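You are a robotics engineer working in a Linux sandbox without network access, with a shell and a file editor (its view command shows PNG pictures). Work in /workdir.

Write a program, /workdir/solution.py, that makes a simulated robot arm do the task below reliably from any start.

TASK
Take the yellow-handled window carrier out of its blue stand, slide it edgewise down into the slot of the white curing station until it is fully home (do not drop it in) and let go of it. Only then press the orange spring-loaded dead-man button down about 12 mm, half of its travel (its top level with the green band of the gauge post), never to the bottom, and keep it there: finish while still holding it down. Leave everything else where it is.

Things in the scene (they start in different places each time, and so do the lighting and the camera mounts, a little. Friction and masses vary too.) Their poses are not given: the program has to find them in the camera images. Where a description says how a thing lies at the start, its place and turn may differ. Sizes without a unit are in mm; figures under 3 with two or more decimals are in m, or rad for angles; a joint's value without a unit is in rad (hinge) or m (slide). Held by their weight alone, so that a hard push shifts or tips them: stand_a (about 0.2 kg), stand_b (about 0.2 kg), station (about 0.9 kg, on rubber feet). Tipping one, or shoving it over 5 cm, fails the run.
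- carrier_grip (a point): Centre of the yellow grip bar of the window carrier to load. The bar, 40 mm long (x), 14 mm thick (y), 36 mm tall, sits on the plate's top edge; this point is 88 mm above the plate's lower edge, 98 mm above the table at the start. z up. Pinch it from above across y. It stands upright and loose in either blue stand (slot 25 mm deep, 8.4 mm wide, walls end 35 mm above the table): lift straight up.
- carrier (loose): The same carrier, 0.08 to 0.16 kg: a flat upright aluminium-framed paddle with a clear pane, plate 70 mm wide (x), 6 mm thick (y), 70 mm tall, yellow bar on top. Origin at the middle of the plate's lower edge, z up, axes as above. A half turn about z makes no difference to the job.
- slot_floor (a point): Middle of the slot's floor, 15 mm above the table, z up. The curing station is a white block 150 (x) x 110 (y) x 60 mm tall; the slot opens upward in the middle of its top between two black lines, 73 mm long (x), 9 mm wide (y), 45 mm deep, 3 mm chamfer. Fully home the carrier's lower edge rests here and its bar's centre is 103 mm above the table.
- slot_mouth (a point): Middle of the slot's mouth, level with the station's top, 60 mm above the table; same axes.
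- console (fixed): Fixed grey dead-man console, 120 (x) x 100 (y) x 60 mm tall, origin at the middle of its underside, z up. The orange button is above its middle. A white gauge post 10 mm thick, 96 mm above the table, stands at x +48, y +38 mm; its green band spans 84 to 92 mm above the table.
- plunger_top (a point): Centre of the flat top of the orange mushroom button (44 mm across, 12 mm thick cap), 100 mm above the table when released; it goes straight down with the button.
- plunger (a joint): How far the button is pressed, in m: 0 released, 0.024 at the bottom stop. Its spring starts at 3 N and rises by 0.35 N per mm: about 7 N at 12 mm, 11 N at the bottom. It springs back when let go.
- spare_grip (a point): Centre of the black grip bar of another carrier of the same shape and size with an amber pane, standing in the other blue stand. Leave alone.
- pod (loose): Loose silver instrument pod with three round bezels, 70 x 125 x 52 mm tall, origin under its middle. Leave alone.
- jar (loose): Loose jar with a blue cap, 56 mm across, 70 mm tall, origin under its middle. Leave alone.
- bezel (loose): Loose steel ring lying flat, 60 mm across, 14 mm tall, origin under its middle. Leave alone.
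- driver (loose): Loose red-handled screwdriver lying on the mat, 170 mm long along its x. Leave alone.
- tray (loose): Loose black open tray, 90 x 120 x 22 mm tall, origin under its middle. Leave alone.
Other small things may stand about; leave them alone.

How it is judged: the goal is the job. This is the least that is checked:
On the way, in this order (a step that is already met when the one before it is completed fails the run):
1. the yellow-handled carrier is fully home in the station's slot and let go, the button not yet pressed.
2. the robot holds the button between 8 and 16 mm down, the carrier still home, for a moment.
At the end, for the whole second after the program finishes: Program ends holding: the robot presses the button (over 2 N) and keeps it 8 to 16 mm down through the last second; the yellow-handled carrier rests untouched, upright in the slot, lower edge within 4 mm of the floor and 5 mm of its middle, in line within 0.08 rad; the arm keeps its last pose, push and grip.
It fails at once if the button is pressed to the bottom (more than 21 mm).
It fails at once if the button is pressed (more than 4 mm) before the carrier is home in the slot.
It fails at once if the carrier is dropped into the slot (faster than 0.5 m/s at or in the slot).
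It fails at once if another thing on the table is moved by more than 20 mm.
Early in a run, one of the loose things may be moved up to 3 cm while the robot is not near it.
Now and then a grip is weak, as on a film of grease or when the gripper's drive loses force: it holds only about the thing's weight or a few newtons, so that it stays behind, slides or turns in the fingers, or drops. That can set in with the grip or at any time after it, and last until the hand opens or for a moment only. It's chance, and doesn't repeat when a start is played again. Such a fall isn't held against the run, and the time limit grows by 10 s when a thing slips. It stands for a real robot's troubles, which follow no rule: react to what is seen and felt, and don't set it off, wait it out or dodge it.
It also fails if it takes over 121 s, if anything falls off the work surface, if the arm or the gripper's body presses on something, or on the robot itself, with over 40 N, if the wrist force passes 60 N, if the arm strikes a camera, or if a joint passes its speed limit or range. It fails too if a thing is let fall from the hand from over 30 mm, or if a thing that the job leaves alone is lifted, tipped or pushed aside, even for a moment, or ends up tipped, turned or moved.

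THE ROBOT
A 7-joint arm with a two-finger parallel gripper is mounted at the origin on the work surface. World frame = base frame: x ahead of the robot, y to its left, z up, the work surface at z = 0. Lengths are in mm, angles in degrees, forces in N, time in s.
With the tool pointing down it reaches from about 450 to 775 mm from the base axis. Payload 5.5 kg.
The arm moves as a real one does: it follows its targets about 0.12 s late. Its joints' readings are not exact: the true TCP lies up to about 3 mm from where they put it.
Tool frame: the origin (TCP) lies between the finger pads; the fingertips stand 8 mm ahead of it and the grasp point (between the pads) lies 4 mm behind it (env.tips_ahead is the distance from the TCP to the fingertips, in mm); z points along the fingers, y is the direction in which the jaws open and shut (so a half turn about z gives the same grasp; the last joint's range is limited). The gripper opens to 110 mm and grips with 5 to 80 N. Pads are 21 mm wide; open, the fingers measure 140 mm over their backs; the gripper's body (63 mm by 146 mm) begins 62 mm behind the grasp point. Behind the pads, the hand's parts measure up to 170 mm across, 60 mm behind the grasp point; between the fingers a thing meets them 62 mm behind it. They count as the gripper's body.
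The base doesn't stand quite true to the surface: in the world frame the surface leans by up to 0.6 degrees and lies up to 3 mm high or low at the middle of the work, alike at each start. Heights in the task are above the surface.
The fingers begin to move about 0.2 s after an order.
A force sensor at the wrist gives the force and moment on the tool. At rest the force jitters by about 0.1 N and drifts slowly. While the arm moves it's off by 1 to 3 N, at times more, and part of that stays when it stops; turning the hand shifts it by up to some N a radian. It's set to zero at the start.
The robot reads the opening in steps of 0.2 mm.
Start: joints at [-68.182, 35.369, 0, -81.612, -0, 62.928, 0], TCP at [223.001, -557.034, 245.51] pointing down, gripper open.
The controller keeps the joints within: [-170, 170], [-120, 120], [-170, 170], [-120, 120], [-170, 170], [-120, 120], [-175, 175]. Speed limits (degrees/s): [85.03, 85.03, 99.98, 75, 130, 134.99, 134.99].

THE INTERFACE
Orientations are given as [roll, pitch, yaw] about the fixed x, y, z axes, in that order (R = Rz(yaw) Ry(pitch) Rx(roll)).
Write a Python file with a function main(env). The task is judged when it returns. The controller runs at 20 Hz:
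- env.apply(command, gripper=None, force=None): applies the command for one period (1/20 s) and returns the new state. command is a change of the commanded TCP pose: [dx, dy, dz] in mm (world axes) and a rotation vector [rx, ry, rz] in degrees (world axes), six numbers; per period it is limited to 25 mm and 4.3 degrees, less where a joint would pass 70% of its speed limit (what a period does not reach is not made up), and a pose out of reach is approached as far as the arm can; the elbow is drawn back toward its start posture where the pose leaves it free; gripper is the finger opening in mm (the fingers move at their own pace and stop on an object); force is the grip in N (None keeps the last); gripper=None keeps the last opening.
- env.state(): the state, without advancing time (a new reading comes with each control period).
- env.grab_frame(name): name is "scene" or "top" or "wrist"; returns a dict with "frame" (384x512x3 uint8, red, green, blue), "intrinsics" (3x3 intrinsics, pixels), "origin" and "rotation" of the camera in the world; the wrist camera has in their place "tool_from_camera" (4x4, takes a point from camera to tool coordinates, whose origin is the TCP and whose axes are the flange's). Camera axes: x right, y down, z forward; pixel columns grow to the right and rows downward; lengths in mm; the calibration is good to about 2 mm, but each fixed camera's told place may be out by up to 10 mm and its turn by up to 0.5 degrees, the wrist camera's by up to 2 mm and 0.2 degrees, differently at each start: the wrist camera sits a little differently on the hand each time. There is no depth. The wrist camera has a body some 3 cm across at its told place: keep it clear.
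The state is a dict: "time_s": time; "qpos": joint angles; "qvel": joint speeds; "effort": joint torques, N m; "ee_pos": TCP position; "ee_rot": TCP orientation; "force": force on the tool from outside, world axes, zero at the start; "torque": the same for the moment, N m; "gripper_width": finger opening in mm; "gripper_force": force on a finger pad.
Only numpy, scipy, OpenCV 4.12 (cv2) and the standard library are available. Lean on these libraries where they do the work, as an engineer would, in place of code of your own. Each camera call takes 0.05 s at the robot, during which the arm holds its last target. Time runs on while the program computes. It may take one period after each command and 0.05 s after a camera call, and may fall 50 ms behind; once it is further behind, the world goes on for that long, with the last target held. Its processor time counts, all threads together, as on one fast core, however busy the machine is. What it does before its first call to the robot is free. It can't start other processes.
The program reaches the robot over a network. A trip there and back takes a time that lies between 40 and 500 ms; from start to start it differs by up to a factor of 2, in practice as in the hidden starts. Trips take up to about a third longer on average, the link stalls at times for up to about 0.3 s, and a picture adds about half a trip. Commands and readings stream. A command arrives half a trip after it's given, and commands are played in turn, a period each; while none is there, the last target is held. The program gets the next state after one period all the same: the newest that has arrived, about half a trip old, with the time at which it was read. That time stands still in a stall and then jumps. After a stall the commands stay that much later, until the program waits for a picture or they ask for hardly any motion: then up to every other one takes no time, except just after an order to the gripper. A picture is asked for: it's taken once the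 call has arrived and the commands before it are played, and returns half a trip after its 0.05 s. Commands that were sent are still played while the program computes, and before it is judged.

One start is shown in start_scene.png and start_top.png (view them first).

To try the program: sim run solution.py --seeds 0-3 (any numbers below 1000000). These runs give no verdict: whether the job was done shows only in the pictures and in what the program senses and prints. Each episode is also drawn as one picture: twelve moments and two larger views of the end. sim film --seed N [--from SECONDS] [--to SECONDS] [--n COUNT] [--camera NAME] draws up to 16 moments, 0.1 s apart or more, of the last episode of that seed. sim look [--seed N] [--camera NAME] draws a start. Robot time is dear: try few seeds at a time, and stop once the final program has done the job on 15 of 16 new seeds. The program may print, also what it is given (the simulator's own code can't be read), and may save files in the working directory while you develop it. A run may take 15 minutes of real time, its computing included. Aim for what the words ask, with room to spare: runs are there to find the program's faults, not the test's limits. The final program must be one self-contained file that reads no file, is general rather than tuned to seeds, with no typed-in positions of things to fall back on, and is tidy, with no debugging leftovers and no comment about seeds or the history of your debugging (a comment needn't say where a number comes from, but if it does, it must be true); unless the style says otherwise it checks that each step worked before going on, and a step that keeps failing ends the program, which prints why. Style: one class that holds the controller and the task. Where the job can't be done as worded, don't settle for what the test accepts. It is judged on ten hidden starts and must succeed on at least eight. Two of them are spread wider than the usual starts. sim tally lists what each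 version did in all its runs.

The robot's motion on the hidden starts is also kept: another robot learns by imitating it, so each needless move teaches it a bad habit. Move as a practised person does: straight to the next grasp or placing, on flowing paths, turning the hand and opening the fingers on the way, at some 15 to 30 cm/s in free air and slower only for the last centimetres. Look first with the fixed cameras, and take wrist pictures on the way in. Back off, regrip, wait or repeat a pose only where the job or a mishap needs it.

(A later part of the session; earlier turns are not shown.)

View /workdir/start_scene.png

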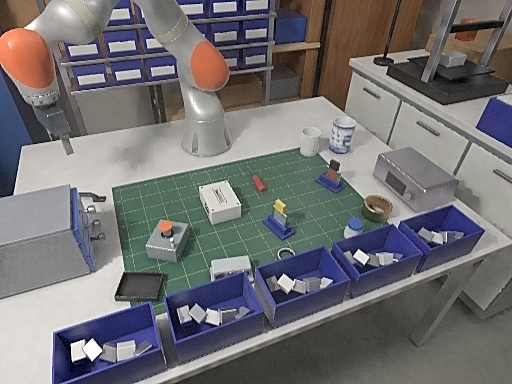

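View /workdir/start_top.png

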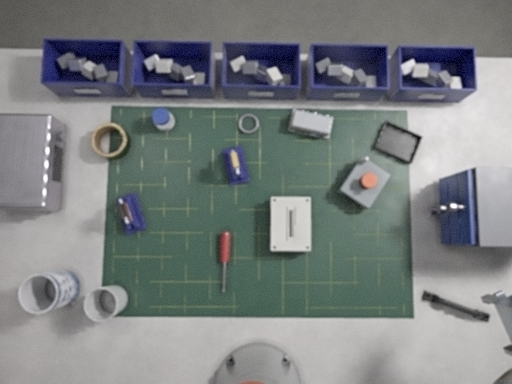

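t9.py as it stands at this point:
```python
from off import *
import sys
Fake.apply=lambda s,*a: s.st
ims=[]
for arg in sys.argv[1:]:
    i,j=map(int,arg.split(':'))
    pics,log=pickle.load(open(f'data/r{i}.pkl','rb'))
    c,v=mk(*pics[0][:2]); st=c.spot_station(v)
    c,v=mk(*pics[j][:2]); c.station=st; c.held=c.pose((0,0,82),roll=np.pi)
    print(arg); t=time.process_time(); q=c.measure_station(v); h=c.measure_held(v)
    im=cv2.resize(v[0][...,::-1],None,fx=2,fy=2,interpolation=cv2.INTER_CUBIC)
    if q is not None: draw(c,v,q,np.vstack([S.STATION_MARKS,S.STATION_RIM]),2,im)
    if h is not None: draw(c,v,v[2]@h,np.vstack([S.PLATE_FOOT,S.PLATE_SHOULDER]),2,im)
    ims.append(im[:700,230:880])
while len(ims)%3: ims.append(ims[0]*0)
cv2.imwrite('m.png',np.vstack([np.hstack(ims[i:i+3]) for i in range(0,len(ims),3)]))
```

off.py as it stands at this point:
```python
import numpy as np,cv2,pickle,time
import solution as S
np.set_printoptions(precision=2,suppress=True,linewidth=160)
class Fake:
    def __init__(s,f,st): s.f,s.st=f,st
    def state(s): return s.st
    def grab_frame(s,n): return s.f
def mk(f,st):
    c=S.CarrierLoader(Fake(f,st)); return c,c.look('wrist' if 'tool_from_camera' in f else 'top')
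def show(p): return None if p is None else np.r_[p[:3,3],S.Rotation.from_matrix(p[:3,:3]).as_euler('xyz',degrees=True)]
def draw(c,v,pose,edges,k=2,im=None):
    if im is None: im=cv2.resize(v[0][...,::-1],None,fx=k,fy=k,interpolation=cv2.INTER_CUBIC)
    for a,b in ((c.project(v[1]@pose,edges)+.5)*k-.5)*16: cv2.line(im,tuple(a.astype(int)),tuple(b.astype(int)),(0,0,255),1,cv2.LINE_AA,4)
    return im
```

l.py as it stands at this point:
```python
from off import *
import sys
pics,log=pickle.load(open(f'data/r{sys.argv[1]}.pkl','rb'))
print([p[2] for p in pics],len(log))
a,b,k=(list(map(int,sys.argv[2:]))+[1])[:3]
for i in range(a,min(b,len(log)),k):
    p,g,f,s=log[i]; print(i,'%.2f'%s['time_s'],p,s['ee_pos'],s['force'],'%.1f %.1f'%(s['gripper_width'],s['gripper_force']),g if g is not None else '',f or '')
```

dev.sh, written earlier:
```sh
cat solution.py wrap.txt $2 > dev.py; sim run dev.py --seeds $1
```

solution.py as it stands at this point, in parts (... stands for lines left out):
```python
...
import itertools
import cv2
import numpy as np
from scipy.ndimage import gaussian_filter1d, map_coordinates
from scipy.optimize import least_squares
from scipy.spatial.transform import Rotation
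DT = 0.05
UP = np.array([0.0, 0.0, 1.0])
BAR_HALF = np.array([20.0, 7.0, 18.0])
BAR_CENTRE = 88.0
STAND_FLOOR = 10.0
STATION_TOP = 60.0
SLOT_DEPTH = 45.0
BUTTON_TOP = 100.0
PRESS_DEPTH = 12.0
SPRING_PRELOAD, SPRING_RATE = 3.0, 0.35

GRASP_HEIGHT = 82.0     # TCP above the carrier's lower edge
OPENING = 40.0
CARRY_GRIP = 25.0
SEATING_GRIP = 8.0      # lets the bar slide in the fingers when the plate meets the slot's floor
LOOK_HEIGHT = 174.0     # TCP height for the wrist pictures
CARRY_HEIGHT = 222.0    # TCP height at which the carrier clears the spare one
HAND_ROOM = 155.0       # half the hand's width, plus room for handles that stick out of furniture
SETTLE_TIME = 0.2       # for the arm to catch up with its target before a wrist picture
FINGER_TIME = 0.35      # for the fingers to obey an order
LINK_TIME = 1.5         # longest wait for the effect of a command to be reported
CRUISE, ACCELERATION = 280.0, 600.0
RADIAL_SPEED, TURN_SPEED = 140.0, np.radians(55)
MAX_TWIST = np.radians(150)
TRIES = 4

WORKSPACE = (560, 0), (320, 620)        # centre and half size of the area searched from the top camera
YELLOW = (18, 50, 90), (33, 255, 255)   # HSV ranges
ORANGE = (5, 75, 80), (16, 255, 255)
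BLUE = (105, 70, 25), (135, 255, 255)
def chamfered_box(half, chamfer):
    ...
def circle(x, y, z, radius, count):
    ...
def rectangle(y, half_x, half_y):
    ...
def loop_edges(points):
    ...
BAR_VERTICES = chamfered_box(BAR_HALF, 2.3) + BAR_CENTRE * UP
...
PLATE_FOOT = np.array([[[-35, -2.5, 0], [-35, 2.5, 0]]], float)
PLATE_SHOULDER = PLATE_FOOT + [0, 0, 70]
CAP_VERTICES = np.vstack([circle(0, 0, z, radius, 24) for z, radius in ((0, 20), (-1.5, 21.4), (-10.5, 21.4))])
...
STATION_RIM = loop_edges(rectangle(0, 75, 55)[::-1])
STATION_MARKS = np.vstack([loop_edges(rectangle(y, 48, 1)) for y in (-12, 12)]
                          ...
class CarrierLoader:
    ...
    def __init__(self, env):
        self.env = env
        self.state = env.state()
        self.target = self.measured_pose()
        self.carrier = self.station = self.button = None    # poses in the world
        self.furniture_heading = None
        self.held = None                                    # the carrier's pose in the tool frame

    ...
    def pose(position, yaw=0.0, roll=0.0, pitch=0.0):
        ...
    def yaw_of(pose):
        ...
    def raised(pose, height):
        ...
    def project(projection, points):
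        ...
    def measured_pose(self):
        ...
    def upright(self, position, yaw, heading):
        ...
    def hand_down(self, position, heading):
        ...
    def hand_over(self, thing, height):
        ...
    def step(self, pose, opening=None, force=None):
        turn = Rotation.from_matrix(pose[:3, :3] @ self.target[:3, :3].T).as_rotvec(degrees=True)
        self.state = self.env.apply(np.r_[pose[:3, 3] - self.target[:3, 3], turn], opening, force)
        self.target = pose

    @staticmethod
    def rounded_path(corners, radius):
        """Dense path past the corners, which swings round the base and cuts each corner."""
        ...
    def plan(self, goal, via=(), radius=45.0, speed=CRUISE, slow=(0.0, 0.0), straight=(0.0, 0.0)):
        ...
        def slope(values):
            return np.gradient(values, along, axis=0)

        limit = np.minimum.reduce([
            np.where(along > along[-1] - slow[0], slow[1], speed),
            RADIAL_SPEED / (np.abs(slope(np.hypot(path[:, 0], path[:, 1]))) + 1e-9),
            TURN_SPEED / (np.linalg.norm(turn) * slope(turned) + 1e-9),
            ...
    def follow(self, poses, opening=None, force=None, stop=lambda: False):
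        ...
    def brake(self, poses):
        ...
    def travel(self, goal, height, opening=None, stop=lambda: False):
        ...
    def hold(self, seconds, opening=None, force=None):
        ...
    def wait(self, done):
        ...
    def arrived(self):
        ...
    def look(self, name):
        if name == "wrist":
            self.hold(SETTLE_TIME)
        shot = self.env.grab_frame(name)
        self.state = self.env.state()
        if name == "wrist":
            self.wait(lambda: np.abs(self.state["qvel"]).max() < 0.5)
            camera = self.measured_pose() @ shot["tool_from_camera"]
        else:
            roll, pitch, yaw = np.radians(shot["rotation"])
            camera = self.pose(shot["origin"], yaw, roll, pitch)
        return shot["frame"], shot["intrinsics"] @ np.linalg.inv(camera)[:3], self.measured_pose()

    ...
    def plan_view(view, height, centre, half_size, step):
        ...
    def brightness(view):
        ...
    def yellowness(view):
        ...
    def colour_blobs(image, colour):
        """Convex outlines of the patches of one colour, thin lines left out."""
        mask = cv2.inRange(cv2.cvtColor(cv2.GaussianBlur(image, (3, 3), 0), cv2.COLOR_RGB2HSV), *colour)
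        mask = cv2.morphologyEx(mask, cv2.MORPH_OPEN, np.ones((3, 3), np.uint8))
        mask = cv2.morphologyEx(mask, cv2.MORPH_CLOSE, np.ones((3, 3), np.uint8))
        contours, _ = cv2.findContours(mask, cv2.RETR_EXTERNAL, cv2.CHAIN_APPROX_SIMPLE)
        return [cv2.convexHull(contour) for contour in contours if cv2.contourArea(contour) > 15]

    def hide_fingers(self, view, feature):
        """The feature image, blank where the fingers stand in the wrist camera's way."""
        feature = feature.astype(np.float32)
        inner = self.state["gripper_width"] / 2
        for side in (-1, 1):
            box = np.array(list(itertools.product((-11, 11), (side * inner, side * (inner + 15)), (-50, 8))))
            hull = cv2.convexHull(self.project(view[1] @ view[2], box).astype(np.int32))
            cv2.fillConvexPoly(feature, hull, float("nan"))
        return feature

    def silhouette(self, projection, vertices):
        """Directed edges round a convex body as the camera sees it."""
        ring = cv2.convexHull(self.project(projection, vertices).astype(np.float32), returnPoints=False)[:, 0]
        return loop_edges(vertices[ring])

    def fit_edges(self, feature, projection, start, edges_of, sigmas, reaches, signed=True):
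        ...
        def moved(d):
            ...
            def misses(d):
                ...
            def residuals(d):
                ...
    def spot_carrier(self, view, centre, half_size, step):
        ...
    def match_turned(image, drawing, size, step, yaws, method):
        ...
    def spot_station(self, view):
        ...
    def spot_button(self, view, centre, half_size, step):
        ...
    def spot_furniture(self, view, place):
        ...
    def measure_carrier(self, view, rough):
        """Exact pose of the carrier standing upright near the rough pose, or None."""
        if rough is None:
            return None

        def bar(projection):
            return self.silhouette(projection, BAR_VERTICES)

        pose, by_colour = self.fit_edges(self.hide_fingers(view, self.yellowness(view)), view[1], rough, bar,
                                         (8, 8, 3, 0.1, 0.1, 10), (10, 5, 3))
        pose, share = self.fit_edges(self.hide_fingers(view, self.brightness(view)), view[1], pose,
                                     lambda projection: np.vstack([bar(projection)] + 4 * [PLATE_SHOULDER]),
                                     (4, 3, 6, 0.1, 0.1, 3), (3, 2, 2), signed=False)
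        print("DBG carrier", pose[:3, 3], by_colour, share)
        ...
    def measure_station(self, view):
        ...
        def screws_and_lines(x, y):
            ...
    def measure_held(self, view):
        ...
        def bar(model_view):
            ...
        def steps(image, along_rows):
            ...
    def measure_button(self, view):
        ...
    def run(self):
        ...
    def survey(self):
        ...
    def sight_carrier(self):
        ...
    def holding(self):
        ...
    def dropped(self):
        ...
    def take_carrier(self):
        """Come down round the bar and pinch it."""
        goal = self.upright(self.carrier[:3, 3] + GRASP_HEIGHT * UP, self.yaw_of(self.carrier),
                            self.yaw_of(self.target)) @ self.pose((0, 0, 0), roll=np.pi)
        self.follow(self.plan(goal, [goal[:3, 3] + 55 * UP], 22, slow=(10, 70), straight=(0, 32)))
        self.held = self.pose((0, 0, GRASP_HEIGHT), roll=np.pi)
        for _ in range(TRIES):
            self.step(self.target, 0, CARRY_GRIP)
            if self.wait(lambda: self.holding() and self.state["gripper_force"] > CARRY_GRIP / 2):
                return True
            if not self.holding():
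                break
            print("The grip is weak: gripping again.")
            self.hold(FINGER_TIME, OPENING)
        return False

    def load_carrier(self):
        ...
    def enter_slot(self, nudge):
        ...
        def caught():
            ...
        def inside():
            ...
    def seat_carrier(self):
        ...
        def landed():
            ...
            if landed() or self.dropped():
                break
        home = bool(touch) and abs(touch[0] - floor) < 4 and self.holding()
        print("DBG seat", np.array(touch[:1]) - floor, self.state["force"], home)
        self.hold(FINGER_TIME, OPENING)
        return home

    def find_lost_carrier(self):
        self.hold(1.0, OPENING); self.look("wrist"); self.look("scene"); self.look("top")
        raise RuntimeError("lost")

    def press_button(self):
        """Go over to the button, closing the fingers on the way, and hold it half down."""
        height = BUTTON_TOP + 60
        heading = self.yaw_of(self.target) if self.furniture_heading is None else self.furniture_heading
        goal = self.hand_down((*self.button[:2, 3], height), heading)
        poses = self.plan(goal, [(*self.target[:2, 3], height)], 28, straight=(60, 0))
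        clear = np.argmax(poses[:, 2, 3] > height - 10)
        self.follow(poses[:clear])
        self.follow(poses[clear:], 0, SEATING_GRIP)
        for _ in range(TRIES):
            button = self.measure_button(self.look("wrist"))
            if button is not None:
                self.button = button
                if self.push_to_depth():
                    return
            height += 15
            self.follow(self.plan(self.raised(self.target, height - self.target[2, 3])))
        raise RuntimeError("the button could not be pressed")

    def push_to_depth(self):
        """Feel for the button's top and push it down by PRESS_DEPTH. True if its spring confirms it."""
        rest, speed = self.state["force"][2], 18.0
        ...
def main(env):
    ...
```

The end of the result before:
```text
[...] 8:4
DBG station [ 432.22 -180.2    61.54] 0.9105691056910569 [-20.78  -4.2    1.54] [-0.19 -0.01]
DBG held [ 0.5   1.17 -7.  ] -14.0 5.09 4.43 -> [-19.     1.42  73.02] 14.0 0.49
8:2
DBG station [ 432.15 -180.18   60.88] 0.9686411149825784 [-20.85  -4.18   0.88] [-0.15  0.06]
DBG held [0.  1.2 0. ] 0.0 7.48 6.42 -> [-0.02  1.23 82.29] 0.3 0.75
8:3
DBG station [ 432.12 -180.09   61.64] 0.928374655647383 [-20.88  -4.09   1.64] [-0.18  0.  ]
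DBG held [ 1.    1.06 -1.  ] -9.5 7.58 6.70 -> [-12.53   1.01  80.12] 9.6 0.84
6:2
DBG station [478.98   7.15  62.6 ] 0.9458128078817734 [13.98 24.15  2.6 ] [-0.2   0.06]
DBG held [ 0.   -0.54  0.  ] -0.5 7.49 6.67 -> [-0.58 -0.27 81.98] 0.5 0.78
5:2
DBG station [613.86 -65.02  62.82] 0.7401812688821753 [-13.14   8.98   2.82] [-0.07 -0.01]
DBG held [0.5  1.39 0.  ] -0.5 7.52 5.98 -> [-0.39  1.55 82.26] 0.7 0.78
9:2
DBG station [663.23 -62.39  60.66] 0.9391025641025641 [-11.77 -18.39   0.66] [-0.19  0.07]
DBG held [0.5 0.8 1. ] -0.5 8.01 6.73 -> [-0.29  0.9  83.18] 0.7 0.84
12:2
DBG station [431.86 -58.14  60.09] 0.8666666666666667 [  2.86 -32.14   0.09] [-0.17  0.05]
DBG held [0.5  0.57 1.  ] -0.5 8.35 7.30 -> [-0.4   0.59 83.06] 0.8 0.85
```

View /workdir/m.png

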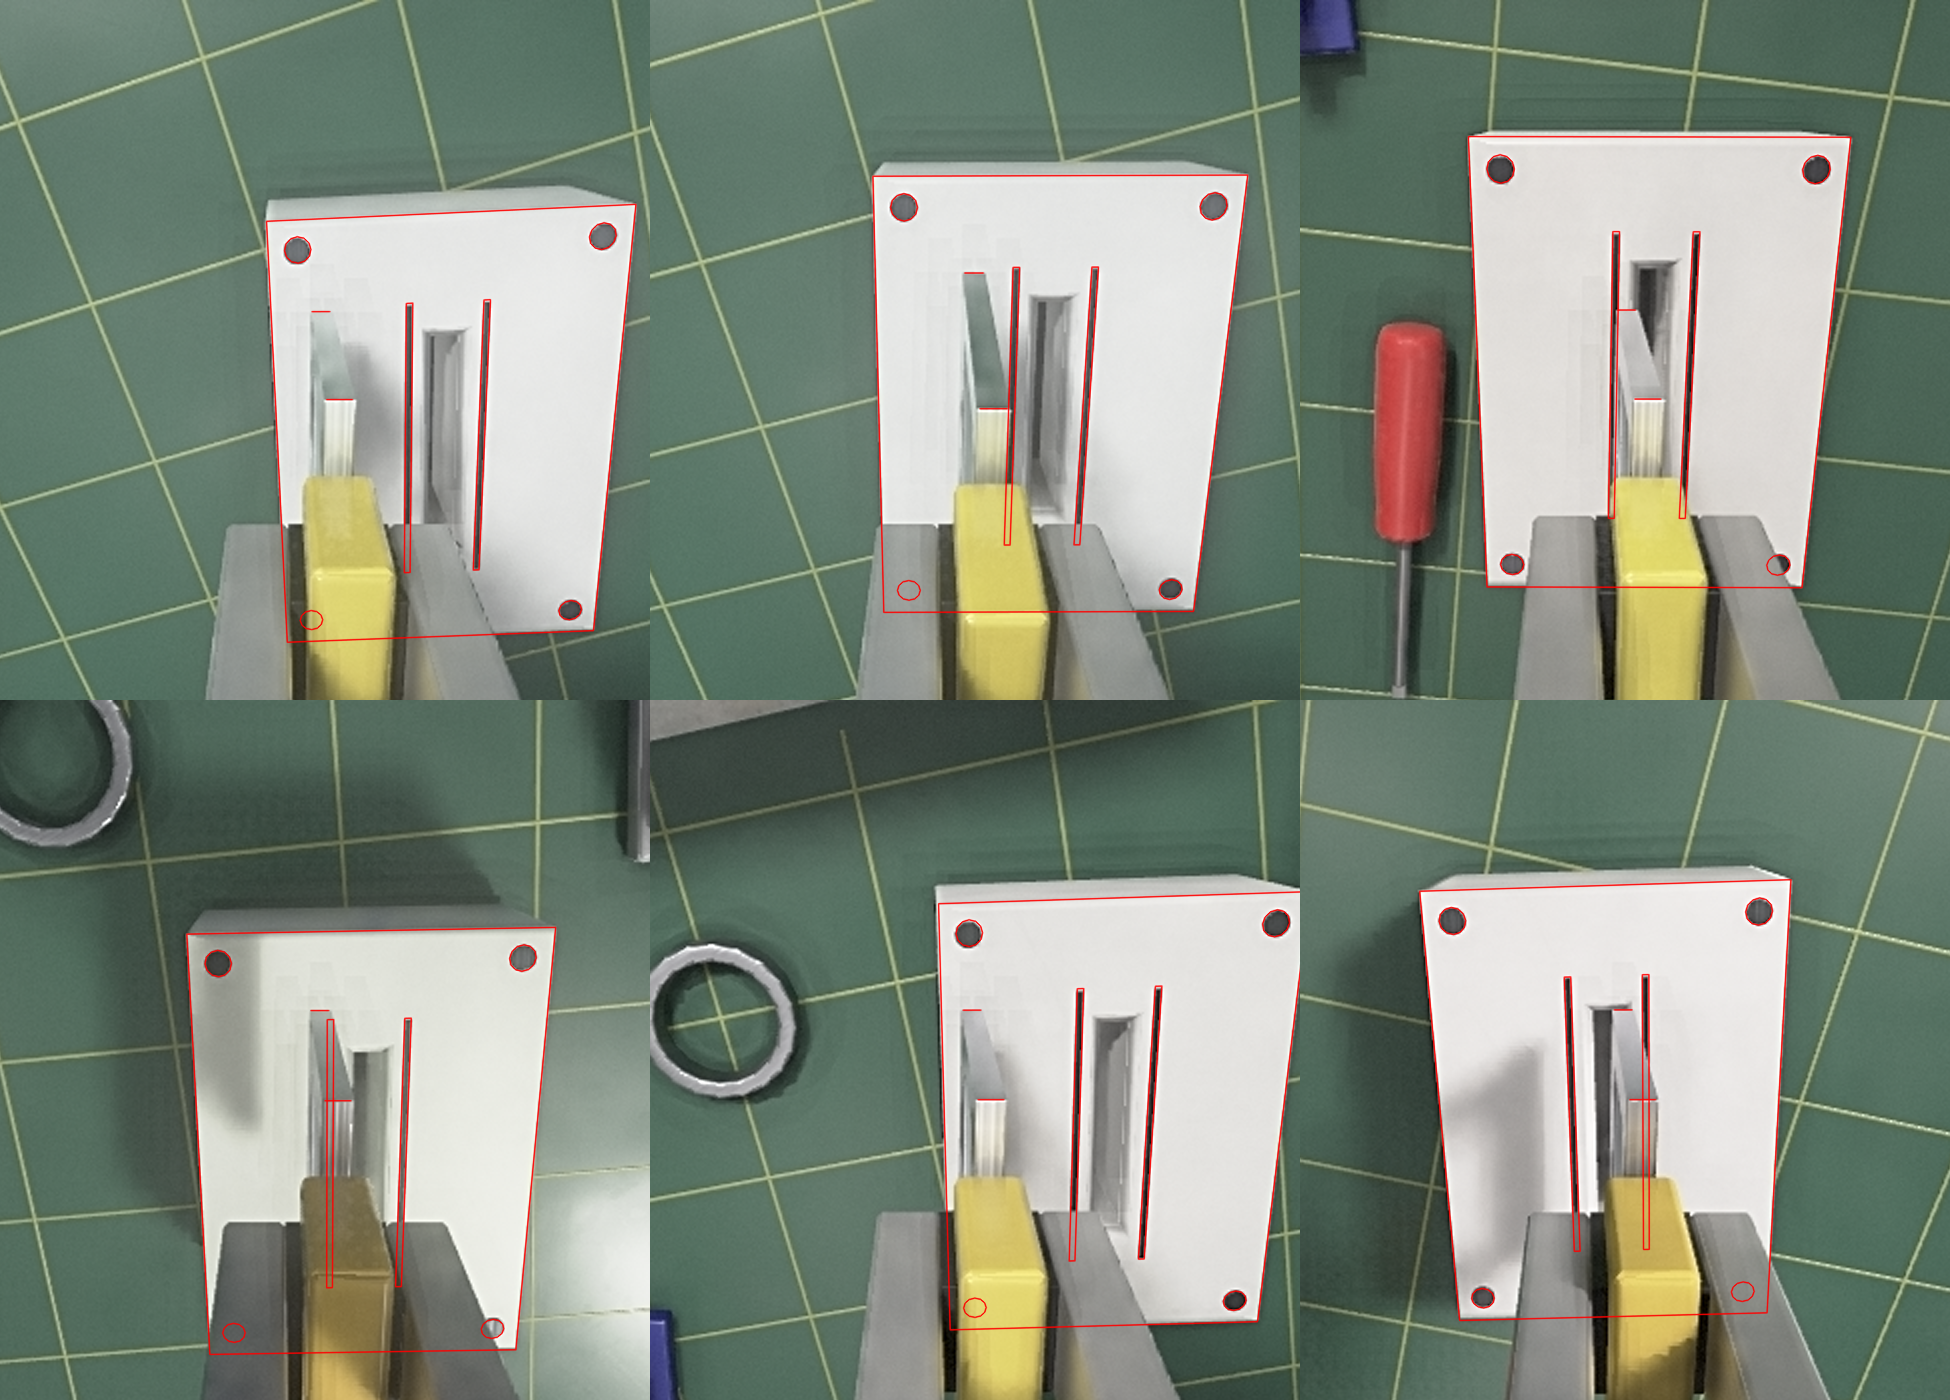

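```bash
cd /workdir; python3 - <<'E'
s=open('solution.py').read()
s=s.replace("CARRY_GRIP = 25.0","CARRY_GRIP = 16.0").replace("SEATING_GRIP = 8.0 ","SEATING_GRIP = 6.0 ").replace("SETTLE_TIME = 0.2  ","SETTLE_TIME = 0.25 ")
s=s.replace("RADIAL_SPEED, TURN_SPEED = 140.0, np.radians(55)","RADIAL_SPEED = 140.0\nTURN_SPEEDS = np.radians([22, 22, 55])  # about the world's axes")
s=s.replace("TURN_SPEED / (np.linalg.norm(turn) * slope(turned) + 1e-9)","1 / (np.linalg.norm(turn / TURN_SPEEDS) * slope(turned) + 1e-9)")
s=s.replace('''            camera = self.measured_pose() @ shot''','''            self.target = self.measured_pose()
            camera = self.target @ shot''')
a=s.index('    def hide_fingers('); b=s.index('    def silhouette(')
s=s[:a]+'''    def hide_hand(self, view, feature):
        """The feature image, blank where the fingers and what they hold stand in the wrist camera's way."""
        feature = feature.astype(np.float32)
        inner = self.state["gripper_width"] / 2
        boxes = [(view[2], ((-11, 11), (side * inner, side * (inner + 15)), (-50, 8))) for side in (-1, 1)]
        if self.holding():
            boxes += [(view[2] @ self.held, ((-36, 36), (-5, 5), (0, 70))),
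                      (view[2] @ self.held, ((-21, 21), (-9, 9), (70, 106)))]
        for frame, spans in boxes:
            corners = self.project(view[1] @ frame, np.array(list(itertools.product(*spans))))
            cv2.fillConvexPoly(feature, cv2.convexHull(corners.astype(np.int32)), float("nan"))
        return feature

'''+s[b:]
s=s.replace("hide_fingers","hide_hand")
s=s.replace('''        self.target = pose

''','''        self.target = pose
        if self.holding():
            self.last_held_at = self.state["ee_pos"]

''',1)
s=s.replace("        self.held = None  ","        self.last_held_at = None\n        self.held = None  ")
a=s.index('    def find_lost_carrier('); b=s.index('    def press_button(')
s=s[:a]+'''    def find_lost_carrier(self):
        """Open the hand and look where the carrier is. Returns "home" or "standing"."""
        print("The carrier is not where it should be: looking for it.")
        home = self.raised(self.station, -SLOT_DEPTH)
        if np.linalg.norm(self.last_held_at[:2] - home[:2, 3]) < 40:
            self.hold(FINGER_TIME, OPENING)
            self.travel(self.hand_over(home, LOOK_HEIGHT), LOOK_HEIGHT)
            seen = self.measure_carrier(self.look("wrist"), home)
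            if seen is not None and np.linalg.norm(seen[:3, 3] - home[:3, 3]) < 4:
                return "home"
        else:
            self.travel(self.hand_over(self.carrier, LOOK_HEIGHT), LOOK_HEIGHT, OPENING)
            view = self.look("wrist")
            seen = self.measure_carrier(view, self.spot_carrier(view, self.carrier[:2, 3], (60, 60), 1))
            if seen is not None:
                self.carrier = seen
                return "standing"
        self.look("scene"); self.look("top")
        raise RuntimeError("lost")

'''+s[b:]
s=s.replace('''        self.held = self.pose((0, 0, GRASP_HEIGHT), roll=np.pi)
''','''        self.held, self.last_held_at = self.pose((0, 0, GRASP_HEIGHT), roll=np.pi), goal[:3, 3]
''')
open('solution.py','w').write(s)
E
python3 t9.py 5:2 12:2 6:2 | grep station; sh dev.sh 108,121,129,115,117,10-16 | grep -v drawn
```

```text
DBG station [613.86 -65.    62.85] 0.9953917050691244 [-13.14   9.     2.85] [-0.07  0.  ]
DBG station [431.88 -58.14  60.1 ] 0.996268656716418 [  2.88 -32.14   0.1 ] [-0.16  0.05]
DBG station [478.86   7.11  62.62] 0.9966666666666667 [13.86 24.11  2.62] [-0.17  0.03]
seed 108: ran (24.32 s, 0.24 s of it while the program computed)
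  peaks (forces smoothed over 0.04 s; joint_speed as a share of its limit): {'wrist_N': 10.95, 'joint_speed': 0.44}
  printed:
    DBG carrier [471.49 218.72  11.09] 0.9178082191780822 0.9764705882352941
    DBG station [ 432.04 -180.17   60.9 ] 1.0 [-21.39  -9.91   0.9 ] [-0.15  0.07]
    DBG held [0.   1.25 0.  ] 0.0 7.45 6.35 -> [ 0.07  1.22 82.3 ] 0.2 0.75
    DBG seat [8.32] [-1.07 -0.29 10.89] False
    The carrier is not where it should be: looking for it.
    DBG carrier [ 432.68 -179.38   17.95] 0.8533333333333334 0.8295454545454546
    DBG button [ 515.23 -401.33  100.55] 0.8983050847457628 [ 0.81 -5.07  0.55]
    DBG press 2.617001370103935 6.837047338445191
    Done: the carrier is home and the button is held half down.
    saved 14
seed 121: ran (24.69 s, 0.17 s of it while the program computed)
  peaks (forces smoothed over 0.04 s; joint_speed as a share of its limit): {'wrist_N': 12.38, 'joint_speed': 0.53}
  printed:
    DBG carrier [611.71 154.64  12.09] 0.958904109589041 0.9883720930232558
    The carrier is not where it should be: looking for it.
    DBG carrier [612.05 154.45  12.57] 0.7123287671232876 0.9418604651162791
    DBG station [478.79   7.04  62.71] 1.0 [ 2.65 15.93  2.71] [-0.17  0.02]
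    DBG held [ 0.5  -0.46  1.  ] 0.0 7.66 6.90 -> [ 0.01 -0.36 82.94] 0.4 0.78
    DBG seat [-1.33] [-0.28 -0.68  3.43] True
    DBG button [ 518.99 -401.38  100.75] 0.7903225806451613 [ 3.36 -1.99  0.75]
    DBG press 2.9233655633429407 7.121222296097295
    Done: the carrier is home and the button is held half down.
    saved 16
seed 129: ran (21.06 s, 0.12 s of it while the program computed)
  peaks (forces smoothed over 0.04 s; joint_speed as a share of its limit): {'wrist_N': 12.17, 'joint_speed': 0.3}
  printed:
    DBG carrier [668.29 237.84  11.55] 0.6438356164383562 0.9418604651162791
    DBG station [613.81 -64.96  62.98] 1.0 [-21.1   12.08   2.98] [-0.07  0.  ]
    DBG held [0.5  1.48 0.  ] -0.5 7.51 6.10 -> [-0.21  1.58 82.24] 0.6 0.77
    DBG seat [2.75] [-0.9   1.13  8.31] True
    DBG button [ 499.7  -392.96  100.05] 0.7413793103448276 [-8.22  3.08  0.05]
    DBG press 3.0239818820810314 6.513708304069116
    Done: the carrier is home and the button is held half down.
    saved 15
seed 115: ran (22.18 s, 0.16 s of it while the program computed)
  peaks (forces smoothed over 0.04 s; joint_speed as a share of its limit): {'wrist_N': 11.66, 'joint_speed': 0.35}
  printed:
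    DBG carrier [568.16 413.46   9.18] 0.6805555555555556 0.9882352941176471
    DBG station [663.19 -62.42  60.67] 0.9898648648648649 [-16.97 -18.56   0.67] [-0.19  0.08]
    DBG held [0.5  0.82 1.  ] -0.5 8.00 6.74 -> [-0.2   0.9  83.18] 0.7 0.83
    DBG seat [0.03] [-1.01 -0.45  4.78] True
    DBG button [ 387.32 -317.36   99.99] 1.0 [ 4.16 -4.5  -0.01]
    DBG press 2.010971662489368 7.073806858314579
    Done: the carrier is home and the button is held half down.
    saved 13
seed 117: ran (21.63 s, 0.12 s of it while the program computed)
  peaks (forces smoothed over 0.04 s; joint_speed as a share of its limit): {'wrist_N': 8.76, 'joint_speed': 0.42}
  printed:
    DBG carrier [684.05   0.94  10.7 ] 0.821917808219178 0.7058823529411765
    DBG station [431.83 -58.15  60.19] 0.996268656716418 [ -4.2  -24.7    0.19] [-0.17  0.05]
    DBG held [0.   0.62 0.  ] -0.5 8.41 7.21 -> [-0.61  0.72 82.15] 0.7 0.82
    DBG seat [-1.18] [-1.07  3.76  5.03] True
    DBG button [ 562.62 -400.27  100.29] 0.9142857142857143 [ 3.59 -4.82  0.29]
    DBG press 3.3092680114982045 6.848065578958151
    Done: the carrier is home and the button is held half down.
    saved 17
seed 10: ran (20.88 s, 0.08 s of it while the program computed)
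  peaks (forces smoothed over 0.04 s; joint_speed as a share of its limit): {'wrist_N': 12.96, 'joint_speed': 0.33}
  printed:
    DBG carrier [525.99 218.77  10.54] 0.8333333333333334 0.9529411764705882
    DBG station [466.02 -69.05  60.54] 1.0 [  9.26 -20.13   0.54] [-0.13  0.06]
    DBG held [0.   2.09 0.  ] -0.5 6.97 6.02 -> [-0.64  2.1  82.18] 0.5 0.85
    DBG seat [0.5] [-1.93 -0.92 11.37] True
    DBG button [ 464.27 -312.44  100.44] 0.9565217391304348 [ 1.51 -3.52  0.44]
    DBG press 2.090824597417793 6.707682520288145
    Done: the carrier is home and the button is held half down.
    saved 18
seed 11: ran (23.0 s, 0.28 s of it while the program computed)
  peaks (forces smoothed over 0.04 s; joint_speed as a share of its limit): {'wrist_N': 13.31, 'joint_speed': 0.31}
  printed:
    DBG carrier [576.64 300.75  10.37] 0.7808219178082192 0.9647058823529412
    DBG station [497.33 -69.64  61.95] 1.0 [-5.82 25.62  1.95] [-0.17  0.05]
    DBG held [0.5  0.08 0.  ] -1.0 7.72 7.05 -> [-0.69  0.25 82.26] 0.9 0.88
    DBG seat [-1.] [-0.31  0.41  7.02] True
    DBG button [ 500.77 -351.48  100.3 ] 0.8103448275862069 [-5.38 -3.22  0.3 ]
    DBG press 2.3900743751337075 6.606762965112422
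    Done: the carrier is home and the button is held half down.
    saved 19
seed 12: ran (21.64 s, 0.18 s of it while the program computed)
  peaks (forces smoothed over 0.04 s; joint_speed as a share of its limit): {'wrist_N': 12.56, 'joint_speed': 0.32}
  printed:
    DBG carrier [454.49 416.36  11.96] 0.7397260273972602 0.9883720930232558
    DBG station [557.08 -18.8   64.1 ] 1.0 [-10.75   7.35   4.1 ] [-0.13 -0.  ]
    DBG held [0.   0.89 1.  ] -0.5 6.60 5.48 -> [-0.9   0.84 83.24] 0.9 0.73
    DBG seat [-0.35] [-1.49 -0.58  7.56] True
    DBG button [ 536.19 -312.38  101.75] 0.8985507246376812 [ 3.36 -9.24  1.75]
    DBG press 1.7403949974686128 6.650677535670745
    Done: the carrier is home and the button is held half down.
    saved 20
seed 13: ran (22.53 s, 0.23 s of it while the program computed)
  peaks (forces smoothed over 0.04 s; joint_speed as a share of its limit): {'wrist_N': 12.95, 'joint_speed': 0.34}
  printed:
    DBG carrier [465.18 291.5   12.11] 0.958904109589041 0.9651162790697675
    DBG station [ 525.23 -172.29   63.48] 0.9968454258675079 [ -7.14 -27.75   3.48] [-0.17  0.12]
    DBG held [ 0.   -0.07  0.  ] 0.0 6.92 5.94 -> [-0.55 -0.08 82.22] 0.7 0.79
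    DBG seat [0.6] [-1.95 -0.93 12.42] True
    DBG button [ 508.75 -344.48  101.02] 0.8225806451612904 [-1.63 -0.94  1.02]
    DBG press 2.221877894357476 7.080385969722821
    Done: the carrier is home and the button is held half down.
    saved 21
seed 14: ran (21.79 s, 0.08 s of it while the program computed)
  peaks (forces smoothed over 0.04 s; joint_speed as a share of its limit): {'wrist_N': 12.99, 'joint_speed': 0.36}
  printed:
    DBG carrier [530.26 215.87  12.61] 0.7808219178082192 0.9655172413793104
    DBG station [466.04  11.92  62.24] 0.9976689976689976 [18.72 -2.43  2.24] [-0.2  -0.03]
    DBG held [0.   0.31 1.  ] 0.0 7.65 6.42 -> [-0.22  0.34 83.27] 0.8 0.85
    DBG seat [-0.64] [-2.22  0.41 11.86] True
    DBG button [ 461.53 -216.76  101.07] 1.0 [-1.79  0.9   1.07]
    DBG press 0.18255619553571023 7.031348721419853
    Done: the carrier is home and the button is held half down.
    saved 22
seed 15: ran (23.02 s, 0.16 s of it while the program computed)
  peaks (forces smoothed over 0.04 s; joint_speed as a share of its limit): {'wrist_N': 11.15, 'joint_speed': 0.32}
  printed:
    DBG carrier [661.38 272.5   13.26] 0.7123287671232876 0.9418604651162791
    DBG station [613.58 -64.37  64.66] 0.9975308641975309 [21.97 16.52  4.66] [-0.15  0.03]
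    DBG held [0.   2.43 1.  ] 0.0 8.23 7.01 -> [-0.34  2.48 83.12] 0.4 0.86
    DBG seat [-1.68] [-2.35 -0.28  6.08] True
    DBG button [ 552.38 -248.1   101.14] 0.9863013698630136 [ 3.77 -2.22  1.14]
    DBG press 1.879377490378772 6.798246155201826
    Done: the carrier is home and the button is held half down.
    saved 23
seed 16: ran (22.64 s, 0.14 s of it while the program computed)
  peaks (forces smoothed over 0.04 s; joint_speed as a share of its limit): {'wrist_N': 12.84, 'joint_speed': 0.45}
  printed:
    DBG carrier [664.95 255.72  12.4 ] 0.6805555555555556 0.8953488372093024
    DBG station [521.1  -87.64  64.05] 1.0 [ -6.48 -14.15   4.05] [-0.14  0.02]
    DBG held [0.5  0.94 0.  ] -0.5 6.86 5.80 -> [-0.57  0.99 82.26] 0.9 0.76
    DBG seat [-1.29] [0.5  1.84 5.23] True
    DBG button [ 541.61 -368.04  100.84] 0.6065573770491803 [-1.97 -3.55  0.84]
    DBG press 2.600736257566851 7.012611548927985
    Done: the carrier is home and the button is held half down.
    saved 24
12 run
```

```bash
cd /workdir; cat > l2.py <<'E'
from off import *
import sys
for n in sys.argv[1:]:
    pics,log=pickle.load(open(f'data/r{n}.pkl','rb'))
    k=[i for i,l in enumerate(log) if l[2]==6.0][0]; print('run',n)
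    for i in range(k-8,k+46,2):
        p,g,f,s=log[i]; print(i,'%.2f %.1f'%(s['time_s'],p[2]),s['ee_pos'],s['force'],s['torque'],'%.1f %.1f'%(s['gripper_width'],s['gripper_force']),g if g is not None else '',f or '')
E
python3 l2.py 14 15 18; python3 l.py 16 95 190 3
```

```text
run 14
197 12.09 135.3 [ 431.96 -181.22  145.35] [-1.43 -0.24 -2.16] [ 0.    0.01 -0.01] 14.0 16.0  
199 12.22 135.2 [ 431.88 -181.32  142.02] [-0.83 -0.25 -1.36] [ 0.    0.01 -0.02] 14.0 16.0  
201 12.29 135.2 [ 431.9  -181.33  140.71] [-0.77 -0.48 -1.08] [0.01 0.01 0.  ] 14.0 16.0  
203 12.39 135.2 [ 431.91 -181.33  139.07] [-0.5  -0.14 -1.31] [ 0.    0.   -0.01] 14.0 16.0  
205 12.53 133.9 [ 431.91 -181.33  137.02] [-0.5  -0.44 -1.06] [ 0.01  0.01 -0.  ] 14.0 16.0  6.0
207 12.62 128.5 [ 431.89 -181.33  135.91] [-0.68 -0.17 -1.38] [-0.    0.01  0.01] 14.0 16.0  
209 12.71 120.6 [ 431.9  -181.32  135.42] [-0.51 -0.08 -1.42] [ 0.   -0.01  0.  ] 14.0 16.0  
211 12.77 112.6 [ 431.89 -181.33  135.28] [-0.58 -0.19 -1.16] [-0.    0.01  0.  ] 14.0 16.0  
213 12.86 105.1 [ 431.91 -181.33  135.22] [-0.72 -0.27 -1.31] [ 0.   -0.01  0.01] 14.0 16.0  
215 13.03 100.9 [ 431.97 -181.36  134.38] [-0.36 -0.85 -0.52] [-0.02  0.   -0.  ] 14.0 6.0  
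217 13.12 99.3 [ 432.01 -181.38  130.38] [-0.28 -0.36 -0.59] [ 0.02 -0.01  0.  ] 14.0 6.0  
219 13.22 97.9 [ 431.85 -181.3   125.99] [-1.19 -0.32 -1.81] [0.01 0.06 0.01] 14.0 6.0  
221 13.32 97.0 [ 431.99 -181.38  121.53] [-0.78 -0.41 -0.06] [ 0.    0.01 -0.  ] 14.0 6.0  
223 13.43 96.7 [ 431.95 -181.34  113.6 ] [-0.76 -0.07 -0.72] [0.   0.01 0.01] 14.0 6.0  
225 13.53 96.7 [ 431.94 -181.34  106.53] [-1.07 -0.29 10.89] [0.06 0.13 0.01] 14.0 6.0  
227 13.62 96.7 [ 432.1  -181.43  102.12] [-0.68  0.36 10.61] [0.07 0.03 0.01] 14.0 6.0  
229 13.71 96.7 [ 432.14 -181.43  100.15] [-0.75 -0.22 10.39] [ 0.05  0.05 -0.  ] 14.0 6.0  
231 13.82 96.7 [ 432.18 -181.45   98.5 ] [-0.56  0.04 10.6 ] [0.05 0.03 0.  ] 14.0 6.0  
233 13.89 96.7 [ 432.18 -181.44   97.72] [-0.75  0.02 10.79] [ 0.05  0.01 -0.  ] 14.0 6.0 40.0 
235 14.02 96.7 [ 432.2  -181.44   97.09] [-0.78 -0.12 10.81] [ 0.05  0.02 -0.  ] 14.0 6.0  
237 14.12 96.7 [ 432.2  -181.45   97.  ] [-0.9  -0.18 10.89] [ 0.06  0.02 -0.01] 14.0 6.0  
239 14.22 96.7 [ 431.97 -181.35   96.78] [-0.6  -0.46  0.  ] [-0.    0.01  0.01] 31.5 0.0  
241 14.27 100.3 [ 431.94 -181.35   96.74] [-0.66 -0.58 -0.19] [-0.01  0.   -0.01] 37.0 0.0  
243 14.41 109.2 [ 431.94 -181.35   96.73] [-0.73 -0.27  0.22] [-0.01  0.    0.  ] 39.9 0.0  
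245 14.49 124.2 [ 431.94 -181.34   96.74] [-0.76 -0.38  0.05] [-0.01  0.01  0.  ] 39.9 0.0  
247 14.59 143.3 [ 431.94 -181.34   96.73] [-1.01 -0.64  0.21] [0.01 0.   0.01] 39.9 0.0  
249 14.72 159.3 [ 431.89 -181.33   97.39] [-0.85 -0.55 -1.1 ] [-0.    0.01  0.01] 39.9 0.0  
run 15
199 12.12 137.3 [614.17 -66.56 145.46] [ 1.1   0.9  -1.18] [-0.01 -0.01  0.02] 14.0 16.0  
201 12.25 137.3 [614.18 -66.59 142.86] [ 1.22  1.46 -1.4 ] [ 0.01 -0.03  0.02] 14.0 16.0  
203 12.27 137.3 [614.18 -66.59 142.58] [ 1.06  1.33 -1.33] [-0.   -0.01  0.03] 14.0 16.0  
205 12.36 137.3 [614.18 -66.59 141.09] [ 1.34  1.37 -0.75] [-0.   -0.03  0.02] 14.0 16.0  
207 12.53 136.0 [614.17 -66.59 138.5 ] [ 0.92  1.75 -0.82] [ 0.01 -0.02  0.01] 14.0 16.0  6.0
209 12.53 130.5 [614.17 -66.59 138.5 ] [ 0.92  1.75 -0.82] [ 0.01 -0.02  0.01] 14.0 16.0  
211 12.76 122.6 [614.17 -66.58 137.26] [ 0.98  1.19 -0.93] [ 0.01 -0.02  0.01] 14.0 16.0  
213 12.86 114.6 [614.17 -66.6  137.22] [ 1.01  1.25 -1.01] [-0.01 -0.02  0.03] 14.0 16.0  
215 12.91 107.1 [614.18 -66.62 137.22] [ 0.8   1.42 -1.04] [-0.   -0.02  0.02] 14.0 16.0  
217 13.01 102.9 [614.18 -66.61 137.22] [ 0.97  1.3  -1.01] [-0.   -0.02  0.01] 14.0 16.0  
219 13.12 101.3 [614.24 -66.61 136.41] [ 0.76  1.37 -0.26] [ 0.   -0.03  0.02] 14.0 6.0  
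221 13.24 99.9 [614.28 -66.61 131.44] [0.79 1.26 0.64] [ 0.04 -0.03  0.02] 14.0 6.0  
223 13.32 99.1 [614.24 -66.6  125.54] [ 0.71  1.63 -0.4 ] [ 0.   -0.02  0.02] 14.0 6.0  
225 13.46 98.8 [614.21 -66.6  115.08] [ 0.78  1.23 -1.59] [-0.   -0.02  0.02] 14.0 6.0  
227 13.55 98.8 [614.16 -66.59 108.47] [ 0.34  1.47 -2.1 ] [ 0.   -0.02  0.01] 14.0 6.0  
229 13.65 98.8 [614.1  -66.58 103.85] [ 0.83  1.32 -1.31] [ 0.01 -0.01  0.01] 14.0 6.0  
231 13.73 98.8 [614.26 -66.6  102.17] [-0.84  1.55 11.74] [0.07 0.41 0.02] 14.0 6.0 40.0 
233 13.86 98.8 [614.47 -66.62 100.49] [-0.06  1.71 11.51] [0.05 0.18 0.  ] 14.0 6.0  
235 13.95 98.8 [614.52 -66.63  99.69] [ 0.1   1.36 11.92] [0.05 0.12 0.01] 14.0 6.0  
237 14.04 98.8 [614.54 -66.62  99.31] [ 0.38  1.53 11.9 ] [0.05 0.1  0.02] 14.0 6.0  
239 14.14 102.3 [614.54 -66.61  99.21] [ 0.38  1.3  11.72] [0.04 0.11 0.02] 14.0 6.0  
241 14.24 111.3 [614.54 -66.63  99.21] [ 0.51  1.32 12.26] [0.04 0.15 0.02] 14.0 6.0  
243 14.33 126.2 [614.54 -66.62  99.2 ] [ 0.25  1.38 12.23] [0.05 0.15 0.02] 14.0 6.0  
245 14.45 143.4 [614.24 -66.6   98.82] [ 0.61  1.1  -0.15] [-0.   -0.01  0.01] 32.9 0.0  
247 14.55 155.2 [614.2  -66.59  98.77] [ 0.77  1.32 -0.48] [ 0.   -0.02  0.  ] 39.2 0.0  
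249 14.65 159.9 [614.13 -66.59 100.22] [ 0.96  1.48 -1.03] [ 0.   -0.02  0.01] 39.9 0.0  
251 14.76 160.0 [614.11 -66.58 106.31] [ 1.54  1.48 -0.06] [ 0.   -0.03  0.02] 39.9 0.0  
run 18
193 12.08 134.8 [465.42 -71.02 142.07] [ 0.54 -0.97 -1.27] [ 0.03 -0.02 -0.04] 14.0 16.0  
195 12.18 134.8 [465.46 -71.04 140.24] [ 0.4  -1.39 -1.34] [ 0.04 -0.01 -0.04] 14.0 16.0  
197 12.22 134.8 [465.46 -71.04 139.69] [ 0.74 -1.71 -0.97] [ 0.03 -0.01 -0.04] 14.0 16.0  
199 12.32 134.8 [465.46 -71.04 138.14] [ 0.22 -1.73 -1.47] [ 0.03 -0.01 -0.05] 14.0 16.0  
201 12.47 133.5 [465.46 -71.03 136.04] [ 0.14 -1.04 -1.12] [ 0.03 -0.02 -0.04] 14.0 16.0  6.0
203 12.59 128.0 [465.47 -71.04 135.14] [ 0.39 -1.35 -1.01] [ 0.02 -0.02 -0.04] 14.0 16.0  
205 12.68 120.1 [465.47 -71.04 134.81] [ 0.3  -1.33 -1.19] [ 0.03 -0.01 -0.04] 14.0 16.0  
207 12.79 112.1 [465.47 -71.05 134.74] [ 0.29 -1.11 -1.25] [ 0.01 -0.01 -0.03] 14.0 16.0  
209 12.89 104.6 [465.47 -71.06 134.73] [ 0.43 -1.14 -1.02] [ 0.02 -0.02 -0.05] 14.0 16.0  
211 12.96 100.4 [465.47 -71.05 134.72] [ 0.55 -1.01 -0.99] [ 0.03 -0.02 -0.05] 14.0 16.0  
213 12.96 98.8 [465.47 -71.05 134.72] [ 0.55 -1.01 -0.99] [ 0.03 -0.02 -0.05] 14.0 16.0  
215 13.16 97.4 [465.57 -71.06 132.01] [ 0.1  -0.95 -0.17] [ 0.02 -0.01 -0.04] 14.0 6.0  
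217 13.27 96.6 [465.57 -71.06 125.51] [ 0.71 -1.08 -1.23] [ 0.02 -0.02 -0.05] 14.0 6.0  
219 13.37 96.3 [465.51 -71.05 117.81] [-0.1  -0.97 -0.89] [ 0.02 -0.01 -0.04] 14.0 6.0  
221 13.46 96.3 [465.5  -71.04 110.66] [ 0.65 -1.54 -1.14] [ 0.05 -0.01 -0.04] 14.0 6.0  
223 13.56 96.3 [465.44 -71.03 104.13] [ 0.5  -1.21 -2.09] [ 0.04 -0.01 -0.06] 14.0 6.0  
225 13.66 96.3 [465.41 -71.03 100.48] [ 0.42 -1.2  -1.42] [ 0.02 -0.02 -0.04] 14.0 6.0  
227 13.78 96.3 [465.45 -71.05  98.23] [-1.93 -0.92 11.37] [ 0.09  0.44 -0.05] 14.0 6.0  
229 13.88 96.3 [465.6  -71.06  97.27] [-1.27 -0.81 11.96] [ 0.08  0.33 -0.05] 14.0 6.0  
231 13.98 96.3 [465.67 -71.08  96.7 ] [-1.11 -1.06 12.17] [ 0.05  0.26 -0.04] 14.0 6.0  
233 14.06 96.3 [465.68 -71.09  96.54] [-0.91 -1.34 12.06] [-0.    0.26 -0.05] 14.0 6.0  
235 14.15 97.5 [465.69 -71.07  96.5 ] [-0.98 -1.11 12.73] [ 0.04  0.29 -0.05] 14.0 6.0  
237 14.25 103.5 [465.69 -71.08  96.5 ] [-0.94 -1.08 13.2 ] [ 0.08  0.3  -0.04] 14.0 6.0  
239 14.38 115.5 [465.69 -71.1   96.5 ] [-1.22 -1.37 12.85] [-0.01  0.32 -0.04] 14.0 6.0  
241 14.48 132.6 [465.69 -71.11  96.5 ] [-1.2  -1.38 12.68] [-0.07  0.31 -0.05] 14.0 6.0  
243 14.57 148.5 [465.56 -71.06  96.33] [ 0.32 -1.03  0.04] [ 0.03 -0.01 -0.05] 27.8 0.0  
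245 14.67 157.7 [465.5  -71.04  96.26] [ 0.27 -1.37  0.24] [ 0.03 -0.   -0.04] 38.5 0.0  
[0, 78, 152, 234, 355] 398
95 5.83 [611.71 154.63  94.09] [609.89 153.23 145.24] [ 1.3  -0.13  1.32] 39.9 0.0 0 16.0
98 6.04 [611.71 154.63  94.09] [611.62 154.61 111.72] [ 0.77  0.38 -0.97] 39.9 0.0  
101 6.17 [611.71 154.63  94.09] [611.61 154.62  99.96] [ 1.4  -0.7  -0.94] 39.9 0.0  
104 6.35 [611.71 154.63  94.09] [611.64 154.62  94.49] [ 1.01 -0.5  -0.15] 39.9 0.0  
107 6.51 [611.71 154.63  94.09] [611.71 154.63  94.11] [ 0.74 -0.12  0.06] 31.0 0.0  
110 6.58 [611.71 154.63  94.09] [611.71 154.63  94.1 ] [ 0.56 -0.29  0.14] 14.0 16.0  
113 6.78 [611.71 154.63 101.34] [611.71 154.63  94.09] [ 0.49 -0.1   0.25] 14.0 9.6  
116 6.92 [611.71 154.63 121.59] [611.72 154.63  94.1 ] [ 0.55 -0.41  0.28] 14.0 7.3  
119 7.08 [611.71 154.63 154.91] [611.71 154.62  94.09] [ 0.57 -0.39  0.09] 14.0 7.3  
122 7.25 [611.15 153.84 189.11] [611.59 154.6   97.22] [ 0.76 -0.27 -1.19] 14.0 7.3  
125 7.40 [604.49 144.71 211.72] [611.56 154.6  111.08] [-0.37 -0.73 -3.3 ] 14.0 7.3  
128 7.55 [590.25 126.29 221.46] [611.68 154.61 138.17] [ 0.86 -0.1  -1.18] 4.1 0.0  
131 7.71 [578.75 112.42 221.99] [611.75 154.41 174.92] [0.05 0.74 0.92] 0.5 0.0  
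134 7.86 [582.22 116.52 217.12] [607.83 149.14 202.5 ] [1.32 1.88 0.95] 0.5 0.0  
137 7.92 [591.74 128.15 203.56] [603.86 143.78 210.9 ] [0.46 0.93 1.77] 0.5 0.0  
140 8.14 [603.71 143.66 186.03] [584.08 118.51 221.64] [ 0.2  -2.45  0.82] 0.5 0.0  
143 8.27 [610.34 152.72 176.08] [580.39 114.1  220.92] [-0.25 -1.42  0.78] 0.5 0.0  
146 8.45 [611.71 154.63 173.99] [587.09 122.1  210.63] [-0.1  -1.28  1.43] 33.2 0.0  
149 8.57 [611.71 154.63 173.99] [595.73 132.97 198.17] [ 0.81 -0.84  0.42] 39.4 0.0  
152 9.41 [611.73 154.63 172.7 ] [611.71 154.62 174.  ] [ 0.52 -0.45  0.1 ] 39.9 0.0  
155 9.50 [611.86 154.55 161.49] [611.7  154.65 173.99] [ 0.73 -0.75  0.19] 39.9 0.0  
158 9.67 [612.03 154.47 137.21] [611.71 154.64 174.  ] [ 0.68 -0.34 -0.01] 39.9 0.0  
161 9.79 [612.04 154.46 112.64] [611.77 154.59 173.63] [ 0.74 -0.36  0.92] 39.9 0.0  
164 9.99 [612.04 154.46  99.51] [612.03 154.6  162.14] [ 0.96 -0.26  1.  ] 39.9 0.0  
167 10.08 [612.04 154.46  94.71] [612.15 154.55 149.47] [ 0.98 -0.51  1.09] 39.9 0.0  
170 10.31 [612.04 154.46  94.56] [612.07 154.48 117.56] [ 0.41 -0.71 -1.63] 39.9 0.0  
173 10.42 [612.04 154.46  94.56] [611.97 154.44 105.6 ] [ 1.27 -1.42 -1.5 ] 39.9 0.0  
176 10.60 [612.04 154.46  94.56] [611.97 154.45  96.46] [ 0.92 -0.33 -0.72] 39.9 0.0  
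179 10.67 [612.04 154.46  94.56] [611.97 154.44  95.19] [ 0.75 -0.58 -0.01] 39.9 0.0  
182 10.90 [612.04 154.46  94.56] [612.04 154.47  94.57] [ 0.47 -0.54  0.4 ] 20.1 0.0  
185 11.03 [612.04 154.46  98.1 ] [612.05 154.46  94.57] [ 0.97 -0.47  0.45] 14.0 16.0  
188 11.17 [612.04 154.46 113.81] [612.04 154.46  94.56] [ 0.59 -0.52  0.53] 14.0 16.0
```

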